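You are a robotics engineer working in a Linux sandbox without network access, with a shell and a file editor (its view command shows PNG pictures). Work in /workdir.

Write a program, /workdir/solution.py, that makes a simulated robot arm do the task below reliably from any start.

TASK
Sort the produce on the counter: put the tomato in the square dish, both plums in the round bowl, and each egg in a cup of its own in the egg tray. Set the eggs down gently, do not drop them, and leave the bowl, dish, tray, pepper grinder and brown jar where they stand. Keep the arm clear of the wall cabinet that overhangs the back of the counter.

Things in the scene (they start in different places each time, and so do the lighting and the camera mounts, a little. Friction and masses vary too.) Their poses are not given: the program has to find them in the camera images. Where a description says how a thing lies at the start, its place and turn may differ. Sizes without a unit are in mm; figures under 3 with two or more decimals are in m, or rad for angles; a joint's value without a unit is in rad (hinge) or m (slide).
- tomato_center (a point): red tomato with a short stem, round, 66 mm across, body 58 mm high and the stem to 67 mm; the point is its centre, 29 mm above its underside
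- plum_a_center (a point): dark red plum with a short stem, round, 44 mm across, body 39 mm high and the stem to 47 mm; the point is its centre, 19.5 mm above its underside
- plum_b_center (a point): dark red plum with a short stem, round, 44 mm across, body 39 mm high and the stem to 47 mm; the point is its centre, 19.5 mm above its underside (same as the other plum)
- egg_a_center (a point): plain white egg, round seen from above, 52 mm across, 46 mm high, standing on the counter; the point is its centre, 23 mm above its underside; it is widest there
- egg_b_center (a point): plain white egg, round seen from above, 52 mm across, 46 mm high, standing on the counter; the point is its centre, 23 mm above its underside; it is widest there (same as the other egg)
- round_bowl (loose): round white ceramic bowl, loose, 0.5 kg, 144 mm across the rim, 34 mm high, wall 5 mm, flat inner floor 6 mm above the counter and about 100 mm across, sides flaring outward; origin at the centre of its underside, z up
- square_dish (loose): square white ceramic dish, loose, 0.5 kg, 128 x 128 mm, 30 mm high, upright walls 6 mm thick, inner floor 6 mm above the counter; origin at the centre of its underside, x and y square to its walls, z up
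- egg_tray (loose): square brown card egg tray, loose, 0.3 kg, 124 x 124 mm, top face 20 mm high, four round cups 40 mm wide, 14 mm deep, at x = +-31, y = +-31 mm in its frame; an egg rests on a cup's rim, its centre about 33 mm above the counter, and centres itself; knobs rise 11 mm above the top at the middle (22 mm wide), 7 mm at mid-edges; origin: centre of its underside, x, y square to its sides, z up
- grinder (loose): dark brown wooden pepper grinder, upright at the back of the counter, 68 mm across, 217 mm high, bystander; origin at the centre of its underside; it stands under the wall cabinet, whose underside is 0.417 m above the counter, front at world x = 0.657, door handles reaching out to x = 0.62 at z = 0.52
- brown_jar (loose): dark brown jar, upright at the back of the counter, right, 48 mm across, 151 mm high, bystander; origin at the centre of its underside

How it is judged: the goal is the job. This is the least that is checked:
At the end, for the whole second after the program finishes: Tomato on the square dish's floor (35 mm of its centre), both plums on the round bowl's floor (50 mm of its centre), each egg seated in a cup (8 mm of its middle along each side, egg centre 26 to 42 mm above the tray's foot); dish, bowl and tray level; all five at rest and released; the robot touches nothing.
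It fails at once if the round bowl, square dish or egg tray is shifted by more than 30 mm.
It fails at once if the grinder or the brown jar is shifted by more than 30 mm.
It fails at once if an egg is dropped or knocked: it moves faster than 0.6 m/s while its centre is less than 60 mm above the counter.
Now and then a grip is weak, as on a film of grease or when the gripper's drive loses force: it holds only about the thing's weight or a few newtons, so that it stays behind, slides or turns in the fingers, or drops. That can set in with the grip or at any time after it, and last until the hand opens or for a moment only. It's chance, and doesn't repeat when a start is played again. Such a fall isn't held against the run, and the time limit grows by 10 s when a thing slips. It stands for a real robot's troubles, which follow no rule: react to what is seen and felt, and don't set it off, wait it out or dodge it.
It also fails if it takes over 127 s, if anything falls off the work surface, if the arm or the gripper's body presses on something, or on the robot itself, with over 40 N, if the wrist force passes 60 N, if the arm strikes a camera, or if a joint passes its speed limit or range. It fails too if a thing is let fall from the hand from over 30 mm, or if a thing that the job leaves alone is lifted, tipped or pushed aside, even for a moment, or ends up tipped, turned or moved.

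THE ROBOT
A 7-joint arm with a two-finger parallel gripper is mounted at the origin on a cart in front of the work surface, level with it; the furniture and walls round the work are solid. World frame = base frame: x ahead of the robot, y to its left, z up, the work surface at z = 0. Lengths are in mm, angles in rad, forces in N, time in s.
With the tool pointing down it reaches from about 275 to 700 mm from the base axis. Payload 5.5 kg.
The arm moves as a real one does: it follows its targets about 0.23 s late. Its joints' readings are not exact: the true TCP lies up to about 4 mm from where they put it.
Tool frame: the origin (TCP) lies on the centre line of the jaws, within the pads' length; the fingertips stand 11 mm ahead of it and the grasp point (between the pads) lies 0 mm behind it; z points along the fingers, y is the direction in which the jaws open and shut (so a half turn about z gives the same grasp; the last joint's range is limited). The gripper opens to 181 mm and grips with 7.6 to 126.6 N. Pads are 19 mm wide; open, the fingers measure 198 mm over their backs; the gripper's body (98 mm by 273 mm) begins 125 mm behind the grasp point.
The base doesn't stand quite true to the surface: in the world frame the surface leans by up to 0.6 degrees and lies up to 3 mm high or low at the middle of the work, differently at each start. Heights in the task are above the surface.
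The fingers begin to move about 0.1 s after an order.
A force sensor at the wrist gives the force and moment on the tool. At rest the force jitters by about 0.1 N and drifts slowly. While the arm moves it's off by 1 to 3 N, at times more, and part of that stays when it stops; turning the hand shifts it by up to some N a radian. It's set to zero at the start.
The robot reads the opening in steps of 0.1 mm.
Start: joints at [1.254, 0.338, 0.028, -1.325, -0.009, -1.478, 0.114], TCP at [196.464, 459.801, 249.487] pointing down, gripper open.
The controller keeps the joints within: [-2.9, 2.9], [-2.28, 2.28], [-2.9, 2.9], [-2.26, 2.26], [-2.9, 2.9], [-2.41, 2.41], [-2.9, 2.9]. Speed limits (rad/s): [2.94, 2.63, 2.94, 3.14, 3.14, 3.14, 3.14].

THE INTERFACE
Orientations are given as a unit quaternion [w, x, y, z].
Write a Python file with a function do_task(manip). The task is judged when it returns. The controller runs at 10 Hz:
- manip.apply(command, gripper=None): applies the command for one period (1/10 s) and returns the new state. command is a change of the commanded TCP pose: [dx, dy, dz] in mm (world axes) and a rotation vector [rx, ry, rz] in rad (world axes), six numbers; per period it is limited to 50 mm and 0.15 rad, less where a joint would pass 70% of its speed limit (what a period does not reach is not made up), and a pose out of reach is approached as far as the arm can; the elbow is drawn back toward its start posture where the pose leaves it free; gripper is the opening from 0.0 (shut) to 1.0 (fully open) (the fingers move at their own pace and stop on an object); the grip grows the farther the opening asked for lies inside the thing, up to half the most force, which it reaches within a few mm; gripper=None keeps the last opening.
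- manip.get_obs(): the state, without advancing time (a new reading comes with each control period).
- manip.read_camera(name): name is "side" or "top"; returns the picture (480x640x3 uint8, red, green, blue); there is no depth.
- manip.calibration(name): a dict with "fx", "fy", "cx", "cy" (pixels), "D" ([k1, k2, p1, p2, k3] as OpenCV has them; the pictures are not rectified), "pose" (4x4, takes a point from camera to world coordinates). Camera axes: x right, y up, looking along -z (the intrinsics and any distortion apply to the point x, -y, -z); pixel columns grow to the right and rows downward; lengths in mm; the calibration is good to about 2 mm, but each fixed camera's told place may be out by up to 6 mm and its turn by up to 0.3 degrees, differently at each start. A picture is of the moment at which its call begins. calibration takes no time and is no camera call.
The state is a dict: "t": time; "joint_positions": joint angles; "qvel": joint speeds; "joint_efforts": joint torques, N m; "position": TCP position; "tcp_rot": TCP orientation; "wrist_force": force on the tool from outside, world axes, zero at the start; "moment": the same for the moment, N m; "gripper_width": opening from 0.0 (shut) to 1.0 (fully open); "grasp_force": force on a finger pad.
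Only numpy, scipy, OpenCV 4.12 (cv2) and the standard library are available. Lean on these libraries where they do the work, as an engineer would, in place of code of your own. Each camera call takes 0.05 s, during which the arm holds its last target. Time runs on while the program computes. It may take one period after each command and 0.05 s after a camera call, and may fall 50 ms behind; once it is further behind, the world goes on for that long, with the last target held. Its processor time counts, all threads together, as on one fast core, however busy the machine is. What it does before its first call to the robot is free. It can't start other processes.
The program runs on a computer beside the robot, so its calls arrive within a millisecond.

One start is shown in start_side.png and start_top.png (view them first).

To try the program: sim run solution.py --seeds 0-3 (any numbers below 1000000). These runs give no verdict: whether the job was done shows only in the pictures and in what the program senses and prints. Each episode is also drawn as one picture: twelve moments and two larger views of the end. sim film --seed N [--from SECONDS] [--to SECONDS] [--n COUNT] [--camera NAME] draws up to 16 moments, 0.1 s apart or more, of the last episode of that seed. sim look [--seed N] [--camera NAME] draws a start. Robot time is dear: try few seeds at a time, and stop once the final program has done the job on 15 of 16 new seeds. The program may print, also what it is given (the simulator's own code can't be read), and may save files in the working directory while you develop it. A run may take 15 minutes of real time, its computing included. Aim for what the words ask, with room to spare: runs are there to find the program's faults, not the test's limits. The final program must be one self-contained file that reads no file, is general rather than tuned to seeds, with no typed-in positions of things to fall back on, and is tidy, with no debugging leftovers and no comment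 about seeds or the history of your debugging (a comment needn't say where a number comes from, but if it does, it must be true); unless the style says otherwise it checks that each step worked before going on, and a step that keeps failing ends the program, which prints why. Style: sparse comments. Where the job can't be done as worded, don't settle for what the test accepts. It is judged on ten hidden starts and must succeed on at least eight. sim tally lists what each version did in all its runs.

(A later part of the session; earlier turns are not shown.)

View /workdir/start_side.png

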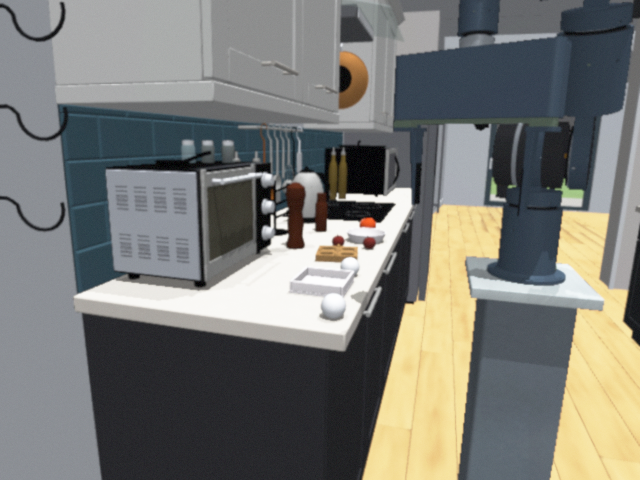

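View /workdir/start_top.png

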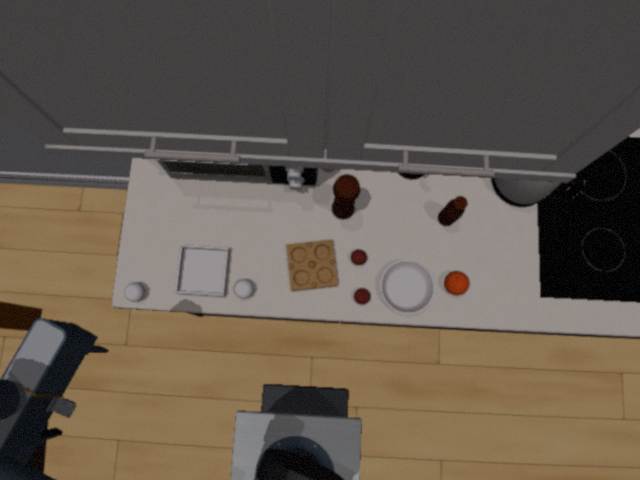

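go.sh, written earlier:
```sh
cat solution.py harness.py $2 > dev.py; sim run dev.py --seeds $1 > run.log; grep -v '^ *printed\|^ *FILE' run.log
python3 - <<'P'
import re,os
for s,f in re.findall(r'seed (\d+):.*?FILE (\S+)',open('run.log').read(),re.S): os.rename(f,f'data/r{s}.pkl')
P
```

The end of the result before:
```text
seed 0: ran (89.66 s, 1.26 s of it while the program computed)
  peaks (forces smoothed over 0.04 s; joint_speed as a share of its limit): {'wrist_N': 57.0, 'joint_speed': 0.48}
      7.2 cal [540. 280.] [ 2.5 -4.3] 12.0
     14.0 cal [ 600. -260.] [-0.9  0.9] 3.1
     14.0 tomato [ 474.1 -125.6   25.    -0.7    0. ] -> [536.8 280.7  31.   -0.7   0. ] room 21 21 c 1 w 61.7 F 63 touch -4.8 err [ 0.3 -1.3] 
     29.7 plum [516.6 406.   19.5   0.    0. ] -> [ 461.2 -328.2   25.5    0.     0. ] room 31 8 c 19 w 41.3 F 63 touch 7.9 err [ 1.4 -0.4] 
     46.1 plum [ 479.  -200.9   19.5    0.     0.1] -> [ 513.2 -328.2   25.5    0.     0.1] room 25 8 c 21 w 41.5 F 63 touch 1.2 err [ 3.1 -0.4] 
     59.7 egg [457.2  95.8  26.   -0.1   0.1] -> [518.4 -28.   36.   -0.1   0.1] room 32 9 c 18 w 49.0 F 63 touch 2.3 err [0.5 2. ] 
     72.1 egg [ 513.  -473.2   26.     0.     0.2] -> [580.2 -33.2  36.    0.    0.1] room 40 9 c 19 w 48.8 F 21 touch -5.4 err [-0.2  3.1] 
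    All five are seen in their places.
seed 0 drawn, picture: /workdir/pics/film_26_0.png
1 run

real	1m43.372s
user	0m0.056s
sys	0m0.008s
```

```bash
cd /workdir; cat > plot.py <<'E'
import pickle,sys,numpy as np,cv2
L=pickle.load(open(f'data/r{sys.argv[1]}.pkl','rb'))['log']
for a,b in zip(sys.argv[2::2],sys.argv[3::2]):
  print()
  for c,g,o in L:
    if float(a)<=o['t']<=float(b): print('%.1f dz %5.1f p %6.1f %6.1f %5.1f F %5.1f %5.1f %5.1f g %.1f w %.1f gf %.1f'%(o['t'],c[2],*o['position'],*o['wrist_force'],g*181,o['gripper_width']*181,o['grasp_force']))
print([(round(o['t'],1),round(o['wrist_force'][2])) for c,g,o in L if abs(o['wrist_force'][2])>7])
E
python3 plot.py 0 5.5 6.8 11.8 13.6 17 19.6 23.5 26 39 41.5 83 86
```

View /workdir/pics/film_26_0.png

```text

5.6 dz   0.0 p  542.2  280.2  28.9 F   5.6  -5.4   0.3 g 0.0 w 0.4 gf 0.0
5.7 dz   0.0 p  541.3  280.3  27.5 F   6.0  -5.7   0.3 g 0.0 w 0.4 gf 0.0
5.8 dz   0.0 p  540.6  280.4  26.8 F   6.0  -5.8   0.2 g 0.0 w 0.4 gf 0.0
5.9 dz  -1.2 p  540.4  280.6  26.5 F   5.8  -5.7   0.2 g 0.0 w 0.4 gf 0.0
6.0 dz  -1.2 p  540.3  280.6  25.9 F   6.2  -5.3   0.2 g 0.0 w 0.4 gf 0.0
6.1 dz  -1.2 p  539.9  280.3  24.8 F   6.0  -5.3  -0.1 g 0.0 w 0.4 gf 0.0
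6.2 dz  -1.2 p  539.5  279.9  23.7 F   5.8  -5.7  -0.1 g 0.0 w 0.4 gf 0.0
6.3 dz  -1.2 p  539.4  279.8  23.0 F   0.5  -4.7  35.1 g 0.0 w 0.4 gf 17.6
6.4 dz   4.3 p  539.4  279.8  23.0 F  -2.6  -6.0  38.2 g 0.0 w 0.4 gf 19.2
6.5 dz   2.3 p  539.4  279.8  23.0 F  -2.5  -6.0  38.1 g 0.0 w 0.4 gf 19.2
6.6 dz   6.8 p  539.5  279.8  23.1 F  -3.3  -7.2  27.1 g 0.0 w 0.4 gf 13.8
6.7 dz  13.6 p  538.9  279.6  23.8 F   6.7  -5.3  -0.9 g 0.0 w 0.4 gf 0.0
6.8 dz  18.2 p  537.5  278.8  29.7 F   5.3  -6.1  -1.9 g 0.0 w 0.4 gf 0.0

11.8 dz   0.0 p  600.6 -258.4  29.3 F   5.8  -5.6   2.0 g 0.0 w 0.4 gf 0.0
11.9 dz   0.0 p  600.0 -259.8  28.7 F   6.4  -5.5   1.9 g 0.0 w 0.4 gf 0.0
12.0 dz  -1.2 p  599.4 -261.2  28.8 F   5.8  -5.7   1.8 g 0.0 w 0.4 gf 0.0
12.1 dz  -1.2 p  599.0 -262.2  28.6 F   5.6  -6.1   2.0 g 0.0 w 0.4 gf 0.0
12.2 dz  -1.2 p  599.5 -260.8  27.7 F   5.6  -5.5   2.0 g 0.0 w 0.4 gf 0.0
12.3 dz  -1.2 p  600.4 -258.4  26.3 F   5.8  -4.9   2.2 g 0.0 w 0.4 gf 0.0
12.4 dz  -1.2 p  601.6 -258.7  25.6 F   5.3  -5.1   2.2 g 0.0 w 0.4 gf 0.0
12.5 dz  -1.2 p  602.9 -260.2  25.1 F   5.8  -5.3   2.1 g 0.0 w 0.4 gf 0.0
12.6 dz  -1.2 p  602.6 -260.7  23.8 F   5.6  -5.4   2.3 g 0.0 w 0.4 gf 0.0
12.7 dz  -1.2 p  601.3 -260.2  21.6 F   5.5  -5.6   2.2 g 0.0 w 0.4 gf 0.0
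12.8 dz  -1.2 p  600.7 -260.0  19.9 F   5.6  -5.4   2.2 g 0.0 w 0.4 gf 0.0
12.9 dz  -1.2 p  600.5 -260.0  18.6 F   5.8  -5.7   2.1 g 0.0 w 0.4 gf 0.0
13.0 dz  -1.2 p  600.4 -259.9  17.2 F   5.9  -5.8   2.3 g 0.0 w 0.4 gf 0.0
13.1 dz  -1.2 p  600.5 -259.9  16.3 F   0.1  -2.3  23.9 g 0.0 w 0.4 gf 11.0
13.2 dz   3.8 p  600.5 -260.0  16.0 F  -6.6   2.0  42.9 g 0.0 w 0.4 gf 20.4
13.3 dz   2.5 p  600.6 -260.0  15.9 F -10.5   4.9  51.3 g 0.0 w 0.4 gf 24.5
13.4 dz   7.4 p  600.6 -260.0  15.9 F -11.7   6.7  53.3 g 0.0 w 0.4 gf 25.7
13.5 dz  14.7 p  599.7 -259.7  16.9 F   6.5  -5.6   1.8 g 0.0 w 0.4 gf 0.1

17.1 dz  -6.7 p  474.2 -125.8  54.8 F   5.5 -10.4   0.6 g 87.1 w 87.1 gf 0.0
17.2 dz  -4.4 p  474.1 -125.9  46.9 F   5.4 -10.5  -0.3 g 87.1 w 87.1 gf 0.0
17.3 dz  -2.2 p  474.0 -125.9  40.5 F   5.0 -10.4  -0.4 g 87.1 w 87.1 gf 0.0
17.4 dz  -0.7 p  473.9 -125.7  35.9 F   5.4 -10.5  -0.5 g 87.1 w 87.1 gf 0.0
17.5 dz   0.0 p  474.1 -125.4  33.2 F   5.2 -10.5  -0.6 g 87.1 w 87.1 gf 0.0
17.6 dz   0.0 p  474.3 -125.1  31.9 F   5.1 -10.3  -0.5 g 87.1 w 87.1 gf 0.0
17.7 dz   0.0 p  474.5 -124.7  31.4 F   4.9 -10.4  -0.3 g 87.1 w 87.1 gf 0.0
17.8 dz   0.0 p  474.5 -124.6  30.9 F   5.0 -10.4  -0.1 g 87.1 w 87.1 gf 0.0
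17.9 dz   0.0 p  474.3 -124.9  30.6 F   5.1  -9.9  -0.2 g 87.1 w 87.1 gf 0.0
18.0 dz   0.0 p  474.1 -125.0  30.3 F   5.1 -10.1  -0.0 g 82.1 w 87.1 gf 0.0
18.1 dz   0.0 p  473.9 -125.1  30.1 F   5.1 -10.3   0.2 g 77.1 w 82.8 gf 0.0
18.2 dz   0.0 p  473.8 -125.2  29.8 F   5.1 -10.4  -0.1 g 72.1 w 77.9 gf 0.0
18.3 dz   0.0 p  473.6 -125.2  29.6 F   5.4 -10.3   0.0 g 69.6 w 73.0 gf 0.0
18.4 dz   0.0 p  473.5 -125.2  29.3 F   5.3 -10.4   0.1 g 67.1 w 70.1 gf 0.0
18.5 dz   0.0 p  473.4 -125.2  29.1 F   5.3 -10.4  -0.1 g 64.6 w 67.5 gf 0.0
18.6 dz   0.0 p  473.6 -125.2  29.6 F   5.1 -10.2   0.2 g 62.1 w 65.0 gf 0.0
18.7 dz   0.0 p  474.0 -125.3  30.2 F   5.2 -10.2  -0.8 g 59.6 w 62.6 gf 8.3
18.8 dz   0.0 p  474.2 -125.3  30.5 F   5.3 -10.3  -0.7 g 58.6 w 61.7 gf 63.1
18.9 dz   0.0 p  474.2 -125.3  30.6 F   5.3 -10.3  -0.8 g 58.6 w 61.7 gf 63.1
19.0 dz   0.0 p  474.2 -125.3  30.6 F   5.2 -10.4  -0.9 g 58.6 w 61.7 gf 63.1
19.1 dz   0.7 p  474.3 -125.3  30.7 F   5.2 -10.4  -1.0 g 58.6 w 61.7 gf 63.1
19.2 dz   2.2 p  474.5 -125.4  30.9 F   5.0 -10.2  -0.9 g 58.6 w 61.7 gf 63.1
19.3 dz   4.4 p  475.1 -125.5  31.7 F   4.9 -10.3  -1.2 g 58.6 w 61.7 gf 63.1
19.4 dz   6.5 p  474.0 -125.4  33.5 F   5.3 -10.4  -1.6 g 58.6 w 61.7 gf 63.1
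19.5 dz   8.0 p  470.5 -124.8  36.7 F   4.7 -10.3  -1.8 g 58.6 w 61.7 gf 63.1
19.6 dz   8.7 p  470.6 -124.8  42.9 F   5.2  -9.8  -1.6 g 58.6 w 61.7 gf 63.1

23.6 dz  -5.4 p  537.3  283.7  80.9 F   5.9  -9.9  -0.6 g 58.6 w 61.7 gf 63.1
23.7 dz  -4.9 p  537.4  282.1  75.4 F   4.0 -10.6  -0.5 g 58.6 w 61.7 gf 63.1
23.8 dz  -4.0 p  537.7  281.0  70.2 F   5.7 -10.0  -0.4 g 58.6 w 61.7 gf 63.1
23.9 dz  -2.7 p  537.7  280.6  65.4 F   5.3 -10.3  -0.9 g 58.6 w 61.7 gf 63.1
24.0 dz  -1.3 p  537.6  280.3  61.5 F   5.1 -10.3  -0.9 g 58.6 w 61.7 gf 63.1
24.1 dz  -0.4 p  537.2  280.6  58.7 F   5.2 -10.2  -1.2 g 58.6 w 61.7 gf 63.1
24.2 dz   0.0 p  537.2  280.7  57.0 F   5.3 -10.3  -0.7 g 58.6 w 61.7 gf 63.1
24.3 dz   0.0 p  537.2  280.9  56.2 F   5.5 -10.4  -0.7 g 58.6 w 61.7 gf 63.1
24.4 dz  -1.3 p  537.2  281.0  55.9 F   5.4 -10.4  -0.5 g 58.6 w 61.7 gf 63.1
24.5 dz  -1.3 p  537.2  281.1  55.4 F   5.3 -10.5  -0.6 g 58.6 w 61.7 gf 63.1
24.6 dz  -1.3 p  537.2  281.0  54.3 F   5.4 -10.1  -0.0 g 58.6 w 61.7 gf 63.1
24.7 dz  -1.3 p  537.0  281.0  53.0 F   5.0 -10.0  -0.6 g 58.6 w 61.7 gf 63.1
24.8 dz  -1.3 p  537.0  281.0  51.7 F   4.8 -10.3  -0.6 g 58.6 w 61.7 gf 63.1
24.9 dz  -1.3 p  537.0  281.0  50.4 F   5.1 -10.1  -0.8 g 58.6 w 61.7 gf 63.1
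25.0 dz  -1.3 p  537.0  281.0  49.1 F   5.0 -10.6  -0.7 g 58.6 w 61.7 gf 63.1
25.1 dz  -1.3 p  537.0  281.0  47.8 F   5.3 -10.1  -0.8 g 58.6 w 61.7 gf 63.1
25.2 dz  -1.3 p  537.0  281.0  46.5 F   5.3 -10.4  -0.8 g 58.6 w 61.7 gf 63.1
25.3 dz  -1.3 p  537.0  281.0  45.3 F   5.3 -10.3  -0.6 g 58.6 w 61.7 gf 63.1
25.4 dz  -1.3 p  537.0  281.0  44.0 F   5.2 -10.3  -0.7 g 58.6 w 61.7 gf 63.1
25.5 dz  -1.3 p  537.0  281.0  42.7 F   5.6 -10.1  -0.5 g 58.6 w 61.7 gf 63.1
25.6 dz  -1.3 p  537.0  281.0  41.4 F   5.5 -10.4  -0.6 g 58.6 w 61.7 gf 63.1
25.7 dz  -1.3 p  537.0  281.0  40.1 F   4.9 -10.3  -0.4 g 58.6 w 61.7 gf 63.1
25.8 dz  -1.3 p  537.0  281.0  38.8 F   5.2 -10.2  -0.5 g 58.6 w 61.7 gf 63.1
25.9 dz  -1.3 p  537.2  280.9  38.2 F  -0.4 -10.6  31.7 g 58.6 w 61.7 gf 62.6
26.0 dz   4.3 p  537.4  280.8  38.2 F  -4.1 -11.6  36.9 g 58.6 w 61.7 gf 62.5

39.0 dz  -0.3 p  483.0  -55.6 116.9 F   6.1  -5.1  -0.1 g 37.9 w 41.3 gf 63.3
39.1 dz  -0.3 p  479.9  -75.3 116.9 F   5.8  -4.8  -0.2 g 37.9 w 41.3 gf 63.3
39.2 dz  -0.3 p  476.6  -95.0 115.9 F   4.6  -4.8  -0.8 g 37.9 w 41.3 gf 63.3
39.4 dz  -0.3 p  476.0 -114.8 115.6 F   5.0  -4.8   0.2 g 37.9 w 41.3 gf 63.3
39.5 dz  -0.3 p  475.9 -134.8 115.3 F   5.2  -5.5   0.7 g 37.9 w 41.3 gf 63.3
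39.5 dz  -0.3 p  474.1 -155.0 115.0 F   5.8  -5.2  -0.9 g 37.9 w 41.3 gf 63.3
39.6 dz  -0.3 p  472.1 -175.6 114.9 F   6.5  -4.7  -0.1 g 37.9 w 41.3 gf 63.3
39.8 dz  -0.3 p  469.8 -196.8 114.9 F   5.6  -6.4  -0.2 g 37.9 w 41.3 gf 63.3
39.9 dz  -0.3 p  467.5 -217.7 114.8 F   5.6  -6.3  -0.0 g 37.9 w 41.3 gf 63.3
40.0 dz  -0.3 p  466.1 -236.9 114.5 F   5.7  -5.2  -0.5 g 37.9 w 41.3 gf 63.3
40.0 dz  -0.3 p  464.9 -255.8 114.1 F   5.3  -4.5  -0.3 g 37.9 w 41.3 gf 63.3
40.1 dz  -0.2 p  463.7 -274.2 113.7 F   5.4  -5.8  -0.4 g 37.9 w 41.3 gf 63.3
40.2 dz  -0.2 p  462.4 -291.3 113.2 F   4.9  -5.9   0.8 g 37.9 w 41.3 gf 63.3
40.4 dz  -0.1 p  461.0 -306.0 112.8 F   5.9  -6.1  -0.0 g 37.9 w 41.3 gf 63.3
40.5 dz  -0.0 p  460.9 -316.4 112.1 F   6.1  -6.2  -0.3 g 37.9 w 41.3 gf 63.3
40.5 dz  -0.5 p  461.1 -322.1 110.8 F   6.3  -5.8   0.1 g 37.9 w 41.3 gf 63.3
40.6 dz  -1.5 p  461.2 -324.9 109.9 F   5.9  -5.9   0.1 g 37.9 w 41.3 gf 63.3
40.8 dz  -2.9 p  461.2 -326.1 109.2 F   5.6  -5.5   0.0 g 37.9 w 41.3 gf 63.3
40.9 dz  -4.4 p  460.9 -326.5 108.3 F   5.5  -5.3   0.1 g 37.9 w 41.3 gf 63.3
41.0 dz  -5.3 p  463.2 -328.2 106.9 F   5.6  -5.8  -0.0 g 37.9 w 41.3 gf 63.3
41.0 dz  -5.8 p  464.5 -329.3 103.2 F   5.9  -6.2   0.4 g 37.9 w 41.3 gf 63.3
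41.1 dz  -5.8 p  462.9 -328.5  96.9 F   5.3  -5.4   0.1 g 37.9 w 41.3 gf 63.3
41.2 dz  -5.8 p  462.0 -328.2  90.7 F   5.8  -5.8  -0.4 g 37.9 w 41.3 gf 63.3
41.4 dz  -5.8 p  461.7 -328.1  84.8 F   6.1  -5.3  -0.4 g 37.9 w 41.3 gf 63.3
41.5 dz  -5.8 p  461.6 -328.1  78.9 F   6.3  -5.9  -0.6 g 37.9 w 41.3 gf 63.3

83.0 dz  -1.4 p  580.3  -33.1  61.2 F   5.8  -5.6   0.9 g 45.7 w 48.8 gf 21.0
83.1 dz  -0.5 p  580.2  -33.0  58.4 F   6.0  -5.4   0.8 g 45.7 w 48.8 gf 21.0
83.2 dz   0.0 p  580.3  -33.0  56.8 F   5.9  -5.6   0.4 g 45.7 w 48.8 gf 21.0
83.3 dz  -1.3 p  580.4  -33.0  56.0 F   6.2  -5.6   0.7 g 45.7 w 48.8 gf 21.0
83.4 dz  -1.3 p  580.6  -33.0  55.4 F   5.8  -5.4   1.0 g 45.7 w 48.8 gf 21.0
83.5 dz  -1.3 p  580.5  -33.0  54.3 F   5.8  -5.5   0.8 g 45.7 w 48.8 gf 21.0
83.6 dz  -1.3 p  580.4  -32.9  52.9 F   5.9  -5.5   0.7 g 45.7 w 48.8 gf 21.0
83.7 dz  -1.3 p  580.4  -32.9  51.6 F   5.6  -5.5   0.9 g 45.7 w 48.8 gf 21.0
83.8 dz  -1.3 p  580.3  -33.0  50.2 F   5.9  -5.6   0.8 g 45.7 w 48.8 gf 21.0
83.9 dz  -1.3 p  580.3  -32.9  49.0 F   5.8  -5.5   1.0 g 45.7 w 48.8 gf 21.0
84.0 dz  -1.3 p  580.3  -33.0  47.7 F   5.9  -5.6   0.8 g 45.7 w 48.8 gf 21.0
84.1 dz  -1.3 p  580.3  -32.9  46.4 F   5.5  -5.3   0.4 g 45.7 w 48.8 gf 21.0
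84.2 dz  -1.3 p  580.3  -32.9  45.1 F   5.9  -5.6   0.5 g 45.7 w 48.8 gf 21.0
84.3 dz  -1.3 p  580.3  -32.9  43.8 F   5.8  -5.4   0.6 g 45.7 w 48.8 gf 21.0
84.4 dz  -1.3 p  580.4  -32.9  42.5 F   6.2  -5.0   1.7 g 45.7 w 48.8 gf 21.0
84.5 dz  -1.3 p  580.7  -32.9  41.3 F   6.7  -4.9   2.9 g 45.7 w 48.8 gf 21.0
84.6 dz  -1.3 p  580.7  -32.9  40.1 F   6.6  -4.9   2.7 g 45.7 w 48.8 gf 21.0
84.7 dz  -1.3 p  580.6  -32.9  38.7 F   7.0  -4.7   2.3 g 45.7 w 48.8 gf 21.0
84.8 dz  -1.3 p  580.6  -33.0  37.4 F   7.4  -4.9   6.9 g 45.7 w 48.3 gf 63.3
84.9 dz   3.7 p  581.1  -33.2  36.6 F   8.2  -5.3  12.0 g 45.7 w 48.3 gf 63.8
85.0 dz   0.0 p  581.1  -33.2  36.5 F   9.5  -5.3  13.0 g 48.3 w 48.3 gf 63.9
85.1 dz   0.0 p  581.0  -33.2  36.5 F  11.1  -5.9  10.9 g 52.5 w 48.8 gf 21.8
85.2 dz   0.0 p  580.7  -33.5  36.5 F   6.3  -7.4   3.2 g 56.8 w 52.0 gf 1.1
85.3 dz   0.0 p  580.3  -33.5  36.5 F   7.4  -7.6   3.5 g 61.0 w 56.2 gf 1.3
85.4 dz   0.0 p  579.5  -33.4  36.4 F   7.5  -8.3   4.5 g 61.0 w 60.3 gf 1.7
85.5 dz   0.0 p  579.0  -33.2  36.4 F   8.4  -8.0   4.5 g 61.0 w 60.9 gf 1.9
85.6 dz   0.0 p  578.7  -33.0  36.4 F   8.9  -7.3   5.2 g 61.0 w 61.0 gf 2.0
85.7 dz   1.2 p  578.3  -32.9  36.3 F   9.3  -6.8   5.0 g 61.0 w 61.0 gf 2.1
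85.8 dz   3.7 p  577.8  -32.8  36.4 F   8.0  -6.2   2.8 g 61.0 w 61.0 gf 1.0
85.9 dz   7.4 p  577.1  -32.7  37.4 F   5.8  -5.1  -0.2 g 61.0 w 61.0 gf 0.0
[(6.3, 35), (6.4, 38), (6.5, 38), (6.6, 27), (13.1, 24), (13.2, 43), (13.3, 51), (13.4, 53), (25.9, 32), (26.0, 37), (26.1, 36), (26.2, 29), (43.0, 27), (43.0, 40), (43.1, 43), (43.2, 37), (51.0, 7), (51.1, 9), (56.3, 22), (56.4, 29), (56.5, 29), (56.6, 26), (69.2, 17), (69.3, 17), (69.4, 15), (84.9, 12), (85.0, 13), (85.1, 11)]
```

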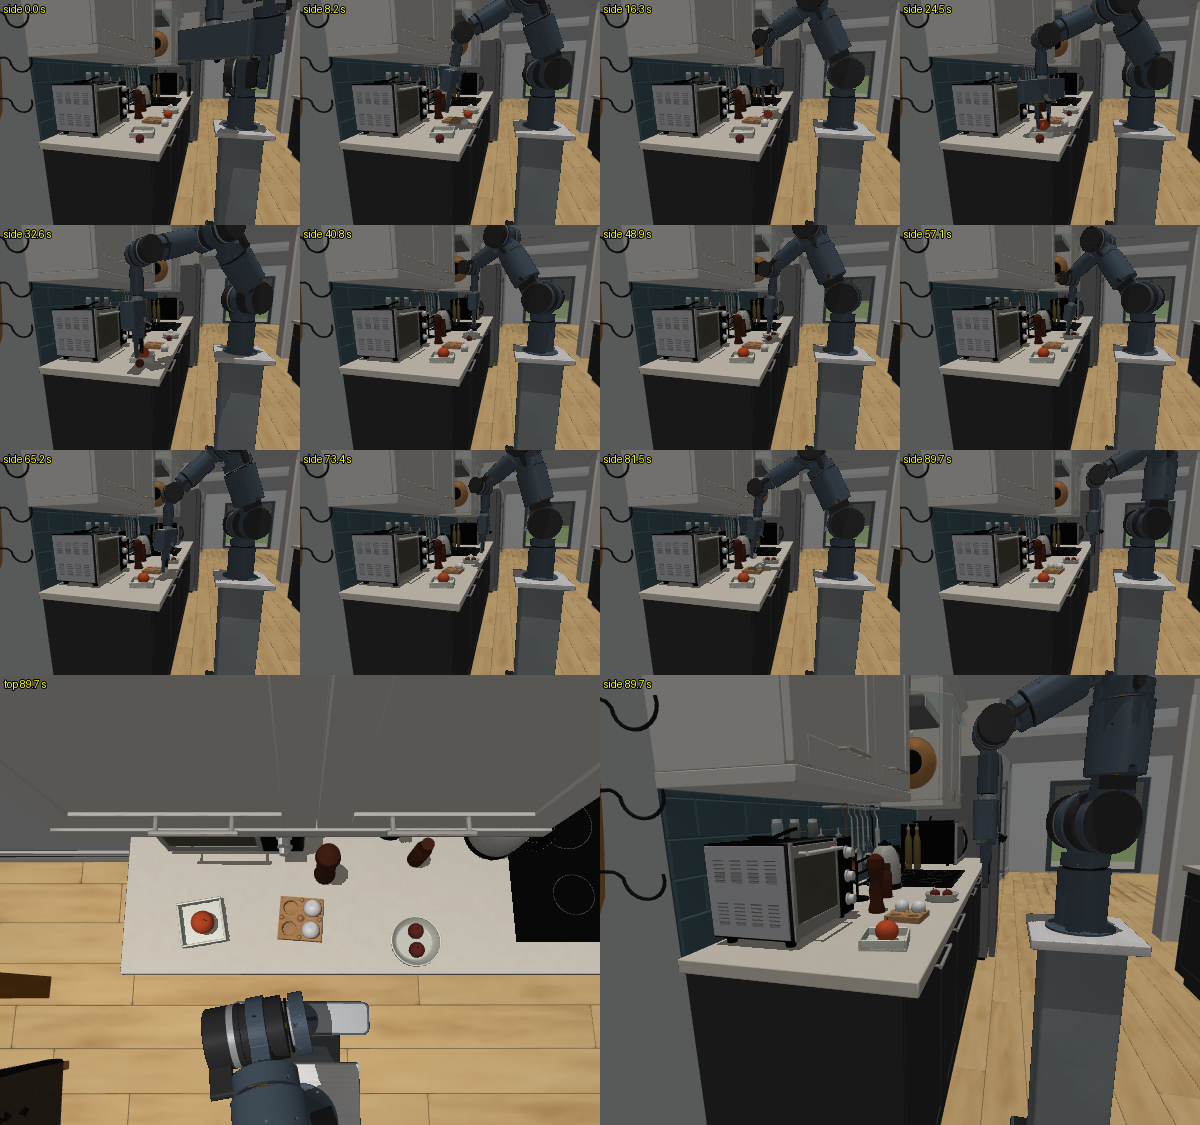

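```bash
cd /workdir; python3 - <<'E'
s=open('solution.py').read()
def rep(a,b):
    global s
    assert s.count(a)==1,a
    s=s.replace(a,b)
rep("\nSQUEEZE = 4.0\n","\n")
rep("TRAVEL_Z = 105.0\n","TRAVEL_Z = 105.0\nSQUEEZE = 1.2\nCREEP = 5.0  # mm/s; the arm is stiff, and a touch presses with about 3 N for each mm/s\n")
rep("""        for _ in range(3):
            pose = poses[merit""","""        merit[[self.scene.ground(xy) > 0 for xy in spots]] = -np.inf
        for _ in range(3):
            pose = poses[merit""")
rep("tip_drop + 14)]), 150)","tip_drop + 12)]), 130)")
rep("arm.touch_down(tip_drop - 14, 12)","arm.touch_down(tip_drop - 14)")
rep("def touch_down(self, lowest, speed, stop=None)","def touch_down(self, lowest, stop=None)")
rep("- speed / 10","- CREEP / 10")
rep("> 2.5:","> 1.5:")
rep("touch + 0.3","touch + 0.6")
rep("5 if self.opening > diameter + 10 else 2.5","4 if self.opening > diameter + 3 else 1")
rep("""arm.move_z(seat + 12, 60, arm.is_empty)""","""arm.move_z(seat + 4, 50, arm.is_empty)""")
rep("arm.touch_down(seat - 6, 13, arm.is_empty)","arm.touch_down(seat - 6, arm.is_empty)")
rep("            yield xy, 0.3 * max(8 - min(gaps, default=8), 0) ** 2","            gap = min(gaps + [30])\n            yield xy, 0.3 * max(8 - gap, 0) ** 2 + 0.15 * (30 - gap)")
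open('solution.py','w').write(s)
E
time bash go.sh 1-3; python3 plot.py 1 19 31
```

```text
seed 1: ran (99.56 s, 1.51 s of it while the program computed)
  peaks (forces smoothed over 0.04 s; joint_speed as a share of its limit): {'wrist_N': 21.02, 'joint_speed': 0.45}
      4.3 RESYNC [ 1.2 -0.3  0.8]
      9.5 cal [620. 260.] [-8.6  4.2] 1.4
     17.2 cal [ 580. -380.] [-9.8  9.8] 2.6
     17.2 plum [ 479.6 -431.5   19.5    0.     0.2] -> [494.9  33.6  25.5   0.    0.3] room 63 9 c 19 w 40.7 F 26 touch -0.4 err [-2.6 -0.4] 
     36.4 RESYNC [-1.2  0.4 -0.4]
     31.5 tomato [517.4 424.5  25.    0.    0. ] -> [508.  241.3  31.    0.7   0. ] room 77 21 c 1 w 63.0 F 33 touch -1.0 err [-1.8 -1.8] 
     46.1 egg [453.4 133.8  26.    1.6   0.1] -> [ 502.3 -307.3   37.6    1.6    0.1] room 24 9 c 22 w 49.2 F 36 touch 2.3 err [-0.5  0.4] 
    egg: it slipped from the fingers
     62.4 egg [ 545.7 -124.2   26.    -0.1    0.2] -> [ 564.3 -245.3   37.    -0.1    0.2] room 52 9 c 21 w 49.3 F 1 err [-57.5 -65.8] 
     71.3 egg [ 545.1 -123.8   26.    -0.1    0.2] -> [ 564.3 -245.3   37.    -0.1    0.2] room 51 9 c 21 w 48.9 F 32 touch 2.8 err [ 2.9 -5.1] 
     83.9 plum [ 437.2 -117.7   19.5    0.     0. ] -> [546.9  33.6  25.5   0.    0. ] room 66 8 c 22 w 40.9 F 35 touch -1.1 err [ 2.2 -0.1] 
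    All five are seen in their places.
seed 2: ran (90.47 s, 1.47 s of it while the program computed)
  peaks (forces smoothed over 0.04 s; joint_speed as a share of its limit): {'wrist_N': 15.72, 'joint_speed': 0.43}
      8.7 cal [620. 420.] [ 3.7 -0.5] 4.6
     17.6 cal [ 620. -380.] [-0.6  1.5] -0.4
     17.6 tomato [551.7 150.4  25.    0.5   0. ] -> [539.  325.6  31.    0.5   0. ] room 25 21 c 2 w 62.4 F 11 touch 1.6 err [-0.4  4.7] 
     31.1 egg [463.  449.3  26.    0.    0.3] -> [515.8  52.1  36.6   0.    0.3] room 25 9 c 19 w 49.7 F 25 touch 2.8 err [-0.8  3.6] 
     46.2 plum [ 429.7 -163.7   19.5    0.     0. ] -> [ 474.5 -317.7   25.5    0.     0. ] room 52 8 c 19 w 41.3 F 38 touch 0.7 err [1.9 0.2] 
     59.8 plum [ 510.3 -174.9   19.5    0.     0.1] -> [ 526.5 -317.7   25.5    0.     0.1] room 40 8 c 26 w 41.6 F 25 touch -0.7 err [3.6 0.1] 
     74.1 egg [ 471.2 -472.8   26.     0.1    0.1] -> [462.8 -17.7  36.6   0.1   0.2] room 50 8 c 21 w 49.7 F 28 touch 2.7 err [-1.9  0.8] 
    All five are seen in their places.
seed 3: ran (96.77 s, 1.47 s of it while the program computed)
  peaks (forces smoothed over 0.04 s; joint_speed as a share of its limit): {'wrist_N': 15.22, 'joint_speed': 0.53}
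      9.3 cal [620. 360.] [-3.8 -8.1] 1.1
     17.7 cal [ 620. -240.] [-5.  -4.2] -0.4
     17.7 tomato [ 457.5 -172.6   25.    -0.5    0. ] -> [513.8 307.9  31.   -0.5   0. ] room 23 21 c 1 w 62.1 F 38 touch 1.5 err [-1.5 -0.1] 
     33.7 plum [430.2 451.5  19.5   0.    0. ] -> [490.9 -49.6  25.5   0.    0. ] room 62 8 c 19 w 41.6 F 23 touch 0.1 err [-0.6  0.2] 
     49.8 egg [484.8 172.8  26.    0.1   0.2] -> [ 552.4 -290.1   36.9    0.1    0.2] room 28 9 c 20 w 48.7 F 29 touch 2.6 err [-0.3 -0.5] 
     64.8 egg [ 556.3 -175.1   26.     0.3    0.2] -> [ 508.7 -366.1   36.6    0.3    0.1] room 25 8 c 23 w 49.1 F 36 touch 0.2 err [ 1.5 -1. ] 
     79.4 plum [ 490.8 -482.9   19.5    0.     0.1] -> [542.9 -49.6  25.5   0.    0.1] room 45 8 c 23 w 41.8 F 29 touch 0.2 err [-2.8 -0.3] 
    All five are seen in their places.
seed 1 drawn, picture: /workdir/pics/film_29_1.png
seed 2 drawn, picture: /workdir/pics/film_29_2.png
seed 3 drawn, picture: /workdir/pics/film_29_3.png
3 run

19.1 dz  -8.5 p  477.3 -432.6  88.3 F  -6.7  -1.0  -0.7 g 66.0 w 66.0 gf 0.0
19.2 dz  -8.5 p  477.9 -431.4  78.7 F  -6.4  -0.6  -0.9 g 66.0 w 66.0 gf 0.0
19.3 dz  -8.5 p  478.2 -431.0  69.9 F  -5.6  -0.2  -1.3 g 66.0 w 66.0 gf 0.0
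19.4 dz  -8.5 p  478.3 -431.1  61.6 F  -5.7  -1.1  -0.8 g 66.0 w 66.0 gf 0.0
19.5 dz  -7.8 p  478.5 -431.1  53.2 F  -6.3  -0.4  -0.5 g 66.0 w 66.0 gf 0.0
19.6 dz  -6.4 p  478.5 -431.0  44.9 F  -6.3  -0.6  -0.8 g 66.0 w 66.0 gf 0.0
19.7 dz  -4.3 p  478.5 -430.9  37.3 F  -6.7  -0.6  -0.5 g 66.0 w 66.0 gf 0.0
19.8 dz  -2.1 p  478.4 -430.8  31.0 F  -5.6  -0.9  -0.9 g 66.0 w 66.0 gf 0.0
19.9 dz  -0.7 p  478.4 -430.8  26.6 F  -6.1  -0.1  -1.0 g 66.0 w 66.0 gf 0.0
20.0 dz   0.0 p  478.5 -430.9  24.1 F  -6.3  -0.4  -0.9 g 66.0 w 66.0 gf 0.0
20.1 dz   0.0 p  478.6 -431.0  23.0 F  -6.3  -0.2  -0.9 g 66.0 w 66.0 gf 0.0
20.2 dz   0.0 p  478.7 -431.1  22.6 F  -6.3  -0.2  -0.7 g 66.0 w 66.0 gf 0.0
20.3 dz   0.0 p  478.8 -431.1  22.3 F  -6.2  -0.2  -0.8 g 66.0 w 66.0 gf 0.0
20.4 dz   0.0 p  478.8 -431.0  22.2 F  -6.1  -0.3  -0.6 g 62.0 w 66.0 gf 0.0
20.5 dz   0.0 p  478.8 -430.9  22.0 F  -6.1  -0.3  -0.8 g 58.0 w 62.6 gf 0.0
20.6 dz   0.0 p  478.8 -430.9  21.9 F  -6.1  -0.4  -0.6 g 54.0 w 58.6 gf 0.0
20.7 dz   0.0 p  478.8 -430.8  21.9 F  -6.1  -0.5  -0.7 g 50.0 w 54.6 gf 0.0
20.8 dz   0.0 p  478.8 -430.8  21.8 F  -6.2  -0.3  -0.6 g 46.0 w 50.7 gf 0.0
20.9 dz   0.0 p  478.8 -430.7  21.8 F  -6.2  -0.5  -0.6 g 45.0 w 46.6 gf 0.0
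21.0 dz   0.0 p  478.8 -430.7  21.8 F  -6.1  -0.5  -0.7 g 44.0 w 45.2 gf 0.0
21.1 dz   0.0 p  478.9 -430.7  21.8 F  -6.1  -0.5  -0.6 g 43.0 w 44.2 gf 0.0
21.2 dz   0.0 p  478.9 -430.6  21.7 F  -6.1  -0.5  -0.6 g 42.0 w 43.2 gf 0.0
21.3 dz   0.0 p  478.9 -430.6  21.7 F  -6.0  -0.5  -0.6 g 41.0 w 42.1 gf 0.0
21.4 dz   0.0 p  478.9 -430.6  21.7 F  -6.4  -0.1   1.0 g 40.0 w 41.3 gf 6.7
21.5 dz   0.0 p  479.0 -430.5  21.7 F  -6.6  -0.0   1.9 g 40.1 w 40.7 gf 26.3
21.6 dz   0.0 p  479.0 -430.5  21.7 F  -6.6   0.0   2.1 g 40.1 w 40.7 gf 25.8
21.7 dz   0.0 p  479.0 -430.5  21.7 F  -6.8   0.1   2.4 g 40.1 w 40.7 gf 25.8
21.8 dz   0.7 p  478.9 -430.7  21.7 F  -5.8   0.2   2.2 g 40.1 w 40.7 gf 25.8
21.9 dz   2.2 p  478.9 -430.7  21.7 F  -5.9   0.3   2.7 g 40.1 w 40.7 gf 25.8
22.0 dz   4.4 p  478.8 -430.9  21.7 F  -5.7   0.2   2.7 g 40.1 w 40.7 gf 25.8
22.1 dz   6.6 p  477.7 -430.0  21.7 F  -5.2  -0.6  -0.2 g 40.1 w 40.7 gf 25.7
22.2 dz   8.1 p  475.0 -427.4  24.0 F  -6.6   0.4  -2.1 g 40.1 w 40.7 gf 25.7
22.3 dz   8.9 p  475.3 -427.7  31.5 F  -6.0   0.1  -1.3 g 40.1 w 40.7 gf 25.8
22.4 dz   8.9 p  477.2 -429.8  41.8 F  -5.8  -0.1  -0.9 g 40.1 w 40.7 gf 25.8
22.5 dz   8.1 p  478.2 -430.6  51.3 F  -6.3  -0.9  -0.2 g 40.1 w 40.7 gf 25.8
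22.6 dz   6.6 p  478.5 -430.8  60.0 F  -5.5   0.4  -0.3 g 40.1 w 40.7 gf 25.8
22.7 dz   4.4 p  478.6 -431.0  67.7 F  -5.7  -0.9  -0.2 g 40.1 w 40.7 gf 25.8
22.8 dz   2.2 p  478.7 -431.2  74.1 F  -6.2  -0.2  -0.7 g 40.1 w 40.7 gf 25.8
22.9 dz   0.7 p  478.8 -431.2  78.7 F  -5.7   0.1  -0.7 g 40.1 w 40.7 gf 25.8
23.0 dz  -0.0 p  478.7 -431.0  81.3 F  -5.9  -0.2  -0.5 g 40.1 w 40.7 gf 25.8
23.1 dz  -0.0 p  478.6 -430.8  82.6 F  -6.5   0.4  -1.4 g 40.1 w 40.7 gf 25.8
23.2 dz  -0.0 p  479.3 -431.2  84.8 F  -5.5  -1.6  -0.7 g 40.1 w 40.7 gf 25.8
23.3 dz  -0.0 p  480.0 -425.6  85.5 F  -6.3  -1.5   0.1 g 40.1 w 40.7 gf 25.8
23.4 dz  -0.0 p  480.3 -414.2  84.2 F  -6.5  -0.9  -1.1 g 40.1 w 40.7 gf 25.8
23.5 dz  -0.0 p  480.3 -400.1  83.9 F  -6.2  -1.9  -2.0 g 40.1 w 40.7 gf 25.8
23.6 dz  -0.0 p  481.1 -384.0  84.4 F  -6.5  -1.0  -0.2 g 40.1 w 40.7 gf 25.8
23.7 dz  -0.0 p  482.1 -365.9  84.7 F  -5.9  -0.3  -1.1 g 40.1 w 40.7 gf 25.8
23.8 dz  -0.0 p  482.9 -347.0  84.8 F  -5.8  -1.3  -0.4 g 40.1 w 40.7 gf 25.8
23.9 dz  -0.0 p  483.6 -327.8  84.9 F  -5.9  -0.4  -0.9 g 40.1 w 40.7 gf 25.8
24.0 dz  -0.0 p  484.3 -308.5  84.9 F  -5.2   1.2  -0.7 g 40.1 w 40.7 gf 25.8
24.1 dz  -0.0 p  484.9 -289.2  84.8 F  -6.6   0.0  -0.9 g 40.1 w 40.7 gf 25.8
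24.2 dz  -0.0 p  485.7 -269.5  84.8 F  -6.1  -0.9   0.1 g 40.1 w 40.7 gf 25.8
24.3 dz  -0.0 p  486.7 -249.4  84.7 F  -5.0  -0.6  -0.4 g 40.1 w 40.7 gf 25.8
24.4 dz  -0.0 p  487.7 -228.9  84.6 F  -6.4  -0.8  -1.5 g 40.1 w 40.7 gf 25.8
24.5 dz  -0.0 p  488.2 -209.6  84.6 F  -5.0  -0.1  -1.3 g 40.1 w 40.7 gf 25.8
24.6 dz  -0.0 p  488.7 -190.2  84.5 F  -6.8  -0.7  -1.2 g 40.1 w 40.7 gf 25.8
24.7 dz  -0.0 p  489.2 -170.8  84.5 F  -6.0   0.1  -1.6 g 40.1 w 40.7 gf 25.8
24.8 dz  -0.0 p  489.7 -151.4  84.4 F  -5.4  -0.3  -1.8 g 40.1 w 40.7 gf 25.8
24.9 dz  -0.0 p  490.2 -132.1  84.4 F  -5.9  -0.3  -1.6 g 40.1 w 40.7 gf 25.8
25.0 dz  -0.0 p  490.6 -112.7  84.3 F  -5.1  -0.8  -1.7 g 40.1 w 40.7 gf 25.8
25.1 dz  -0.0 p  491.1  -93.3  84.2 F  -5.4  -0.2  -0.3 g 40.1 w 40.7 gf 25.8
25.2 dz  -0.0 p  491.6  -74.0  84.2 F  -5.6  -0.7  -0.9 g 40.1 w 40.7 gf 25.8
25.3 dz  -0.0 p  492.1  -54.6  84.1 F  -6.0  -0.4  -0.4 g 40.1 w 40.7 gf 25.8
25.4 dz  -0.0 p  492.6  -35.3  84.1 F  -7.0  -0.1  -0.8 g 40.1 w 40.7 gf 25.8
25.5 dz  -0.0 p  493.1  -16.4  84.0 F  -6.1  -0.5  -1.8 g 40.1 w 40.7 gf 25.8
25.6 dz  -0.0 p  493.6    0.9  84.4 F  -6.4   0.2  -1.2 g 40.1 w 40.7 gf 25.8
25.7 dz  -0.0 p  494.3   15.4  85.4 F  -5.8   0.4  -1.3 g 40.1 w 40.7 gf 25.8
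25.8 dz  -0.0 p  494.8   25.8  86.3 F  -6.6   0.6  -1.6 g 40.1 w 40.7 gf 25.8
25.9 dz  -0.4 p  494.8   31.1  86.3 F  -6.0   0.6  -1.0 g 40.1 w 40.7 gf 25.8
26.0 dz  -1.2 p  493.9   32.7  84.6 F  -6.3  -0.3  -0.8 g 40.1 w 40.7 gf 25.8
26.1 dz  -2.4 p  493.4   33.1  82.7 F  -5.7  -0.4  -1.1 g 40.1 w 40.7 gf 25.8
26.2 dz  -3.5 p  493.9   33.2  81.2 F  -6.4  -0.3  -1.1 g 40.1 w 40.7 gf 25.8
26.3 dz  -4.3 p  495.4   33.3  79.7 F  -5.5  -0.2  -0.6 g 40.1 w 40.7 gf 25.8
26.4 dz  -4.7 p  495.5   32.9  76.4 F  -6.2  -0.8  -0.9 g 40.1 w 40.7 gf 25.8
26.5 dz  -4.7 p  494.6   33.3  71.8 F  -6.4  -0.1  -1.4 g 40.1 w 40.7 gf 25.8
26.6 dz  -4.7 p  494.2   33.7  67.1 F  -6.5   0.3  -1.5 g 40.1 w 40.7 gf 25.8
26.7 dz  -4.7 p  494.1   33.9  62.4 F  -6.7  -0.4  -0.5 g 40.1 w 40.7 gf 25.8
26.8 dz  -4.7 p  494.0   34.0  57.7 F  -6.5  -0.3  -0.7 g 40.1 w 40.7 gf 25.8
26.9 dz  -4.7 p  494.0   34.1  53.0 F  -6.6   0.0  -0.6 g 40.1 w 40.7 gf 25.8
27.0 dz  -4.3 p  493.9   34.1  48.3 F  -6.0   0.1  -0.7 g 40.1 w 40.7 gf 25.8
27.1 dz  -3.5 p  493.9   34.1  43.7 F  -6.4  -0.1  -0.8 g 40.1 w 40.7 gf 25.8
27.2 dz  -2.4 p  493.8   34.1  39.5 F  -6.2  -0.1  -1.1 g 40.1 w 40.7 gf 25.8
27.3 dz  -1.2 p  493.7   34.1  36.0 F  -6.3  -0.1  -1.2 g 40.1 w 40.7 gf 25.8
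27.4 dz  -0.4 p  493.7   34.1  33.6 F  -6.3   0.1  -1.1 g 40.1 w 40.7 gf 25.8
27.5 dz   0.0 p  493.8   34.1  32.2 F  -6.4  -0.3  -1.0 g 40.1 w 40.7 gf 25.8
27.6 dz  -0.5 p  493.7   34.1  31.5 F  -6.2  -0.2  -1.0 g 40.1 w 40.7 gf 25.8
27.7 dz  -0.5 p  493.5   34.0  31.0 F  -6.2  -0.3  -0.8 g 40.1 w 40.7 gf 25.8
27.8 dz  -0.5 p  493.2   34.0  30.3 F  -6.4  -0.2  -0.5 g 40.1 w 40.7 gf 25.8
27.9 dz  -0.5 p  492.8   33.9  29.6 F  -6.1  -0.1  -0.9 g 40.1 w 40.7 gf 25.8
28.0 dz  -0.5 p  492.4   33.8  28.9 F  -6.1  -0.0  -0.9 g 40.1 w 40.7 gf 25.8
28.1 dz  -0.5 p  492.1   33.7  28.2 F  -5.9  -0.1  -0.8 g 40.1 w 40.7 gf 25.8
28.2 dz  -0.5 p  491.8   33.6  27.6 F  -6.0  -0.1  -0.9 g 40.1 w 40.7 gf 25.8
28.3 dz  -0.5 p  491.6   33.6  26.9 F  -5.9  -0.3   1.3 g 40.1 w 40.7 gf 25.8
28.4 dz   0.2 p  491.9   33.6  26.7 F  -8.2   0.8  16.3 g 40.1 w 40.7 gf 25.9
28.5 dz   0.0 p  492.2   33.6  26.7 F  -8.8   0.5  15.4 g 40.7 w 40.7 gf 25.8
28.6 dz   0.0 p  492.3   33.5  26.7 F  -7.9   0.2  14.3 g 44.9 w 40.9 gf 13.2
28.7 dz   0.0 p  491.6   33.5  26.1 F  -6.4  -0.3  -0.9 g 49.2 w 44.4 gf 0.0
28.8 dz   0.0 p  492.2   33.7  26.2 F  -5.9  -0.2  -0.5 g 53.4 w 48.5 gf 0.0
28.9 dz   0.0 p  493.4   34.0  26.8 F  -6.0  -0.2  -0.6 g 53.4 w 52.8 gf 0.0
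29.0 dz   0.0 p  493.9   34.1  27.1 F  -6.1  -0.1  -0.8 g 53.4 w 53.4 gf 0.0
29.1 dz   0.0 p  494.1   34.2  27.2 F  -6.0  -0.1  -0.9 g 53.4 w 53.5 gf 0.0
29.2 dz   1.3 p  494.4   34.2  27.3 F  -6.2   0.0  -1.0 g 53.4 w 53.5 gf 0.0
29.3 dz   4.0 p  494.9   34.3  27.8 F  -5.8  -0.1  -0.8 g 53.4 w 53.5 gf 0.0
29.4 dz   7.9 p  493.5   33.8  28.1 F  -6.1   0.0  -1.1 g 53.4 w 53.5 gf 0.0
29.5 dz  11.9 p  491.9   33.5  30.7 F  -6.4  -0.2  -1.7 g 53.4 w 53.5 gf 0.0
29.6 dz  14.5 p  491.9   34.3  38.8 F  -5.3  -0.3  -1.8 g 53.4 w 53.5 gf 0.0
29.7 dz  14.5 p  493.0   35.1  51.1 F  -5.9  -0.0  -1.5 g 53.4 w 53.5 gf 0.0
29.8 dz  11.9 p  493.8   35.4  64.7 F  -6.7  -0.1  -1.1 g 53.4 w 53.5 gf 0.0
29.9 dz   7.9 p  494.2   35.7  77.8 F  -5.4  -0.0  -0.5 g 53.4 w 53.5 gf 0.0
30.0 dz   4.0 p  494.6   35.9  89.1 F  -5.6   0.2  -0.6 g 53.4 w 53.5 gf 0.0
30.1 dz   1.3 p  494.7   35.4  97.4 F  -6.1   0.1  -0.5 g 53.4 w 53.5 gf 0.0
30.2 dz   0.3 p  494.3   35.0 102.1 F  -6.5   0.1  -0.7 g 53.4 w 53.5 gf 0.0
30.3 dz   0.8 p  492.9   34.4 104.1 F  -5.8  -0.1  -0.4 g 53.4 w 53.5 gf 0.0
30.4 dz   1.6 p  489.9   33.8 105.5 F  -5.7   0.4  -1.1 g 53.4 w 53.5 gf 0.0
30.5 dz   2.3 p  485.6   33.2 108.7 F  -4.4   0.3  -1.2 g 53.4 w 53.5 gf 0.0
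30.6 dz   2.9 p  474.2   31.1 111.2 F  -3.9  -0.2  -0.2 g 53.4 w 53.5 gf 0.0
30.7 dz   3.1 p  454.6   27.6 112.6 F  -6.5  -0.1  -0.3 g 53.4 w 53.5 gf 0.0
30.8 dz   3.1 p  433.3   24.2 115.4 F  -6.5  -1.2   0.8 g 53.4 w 53.5 gf 0.0
30.9 dz   3.1 p  410.0   20.5 118.6 F  -6.1  -0.3   1.0 g 53.4 w 53.5 gf 0.0
31.0 dz   2.9 p  385.5   16.4 121.7 F  -4.9  -1.3  -0.6 g 53.4 w 53.5 gf 0.0
[(8.5, 8), (8.6, 14), (8.7, 16), (8.8, 18), (8.9, 12), (16.4, 9), (16.5, 13), (16.6, 16), (28.4, 16), (28.5, 15), (28.6, 14), (43.0, 15), (43.1, 20), (43.2, 12), (43.3, 10), (94.7, 10), (94.8, 15), (94.9, 14), (95.0, 11)]

real	2m3.480s
user	0m0.053s
sys	0m0.015s
```

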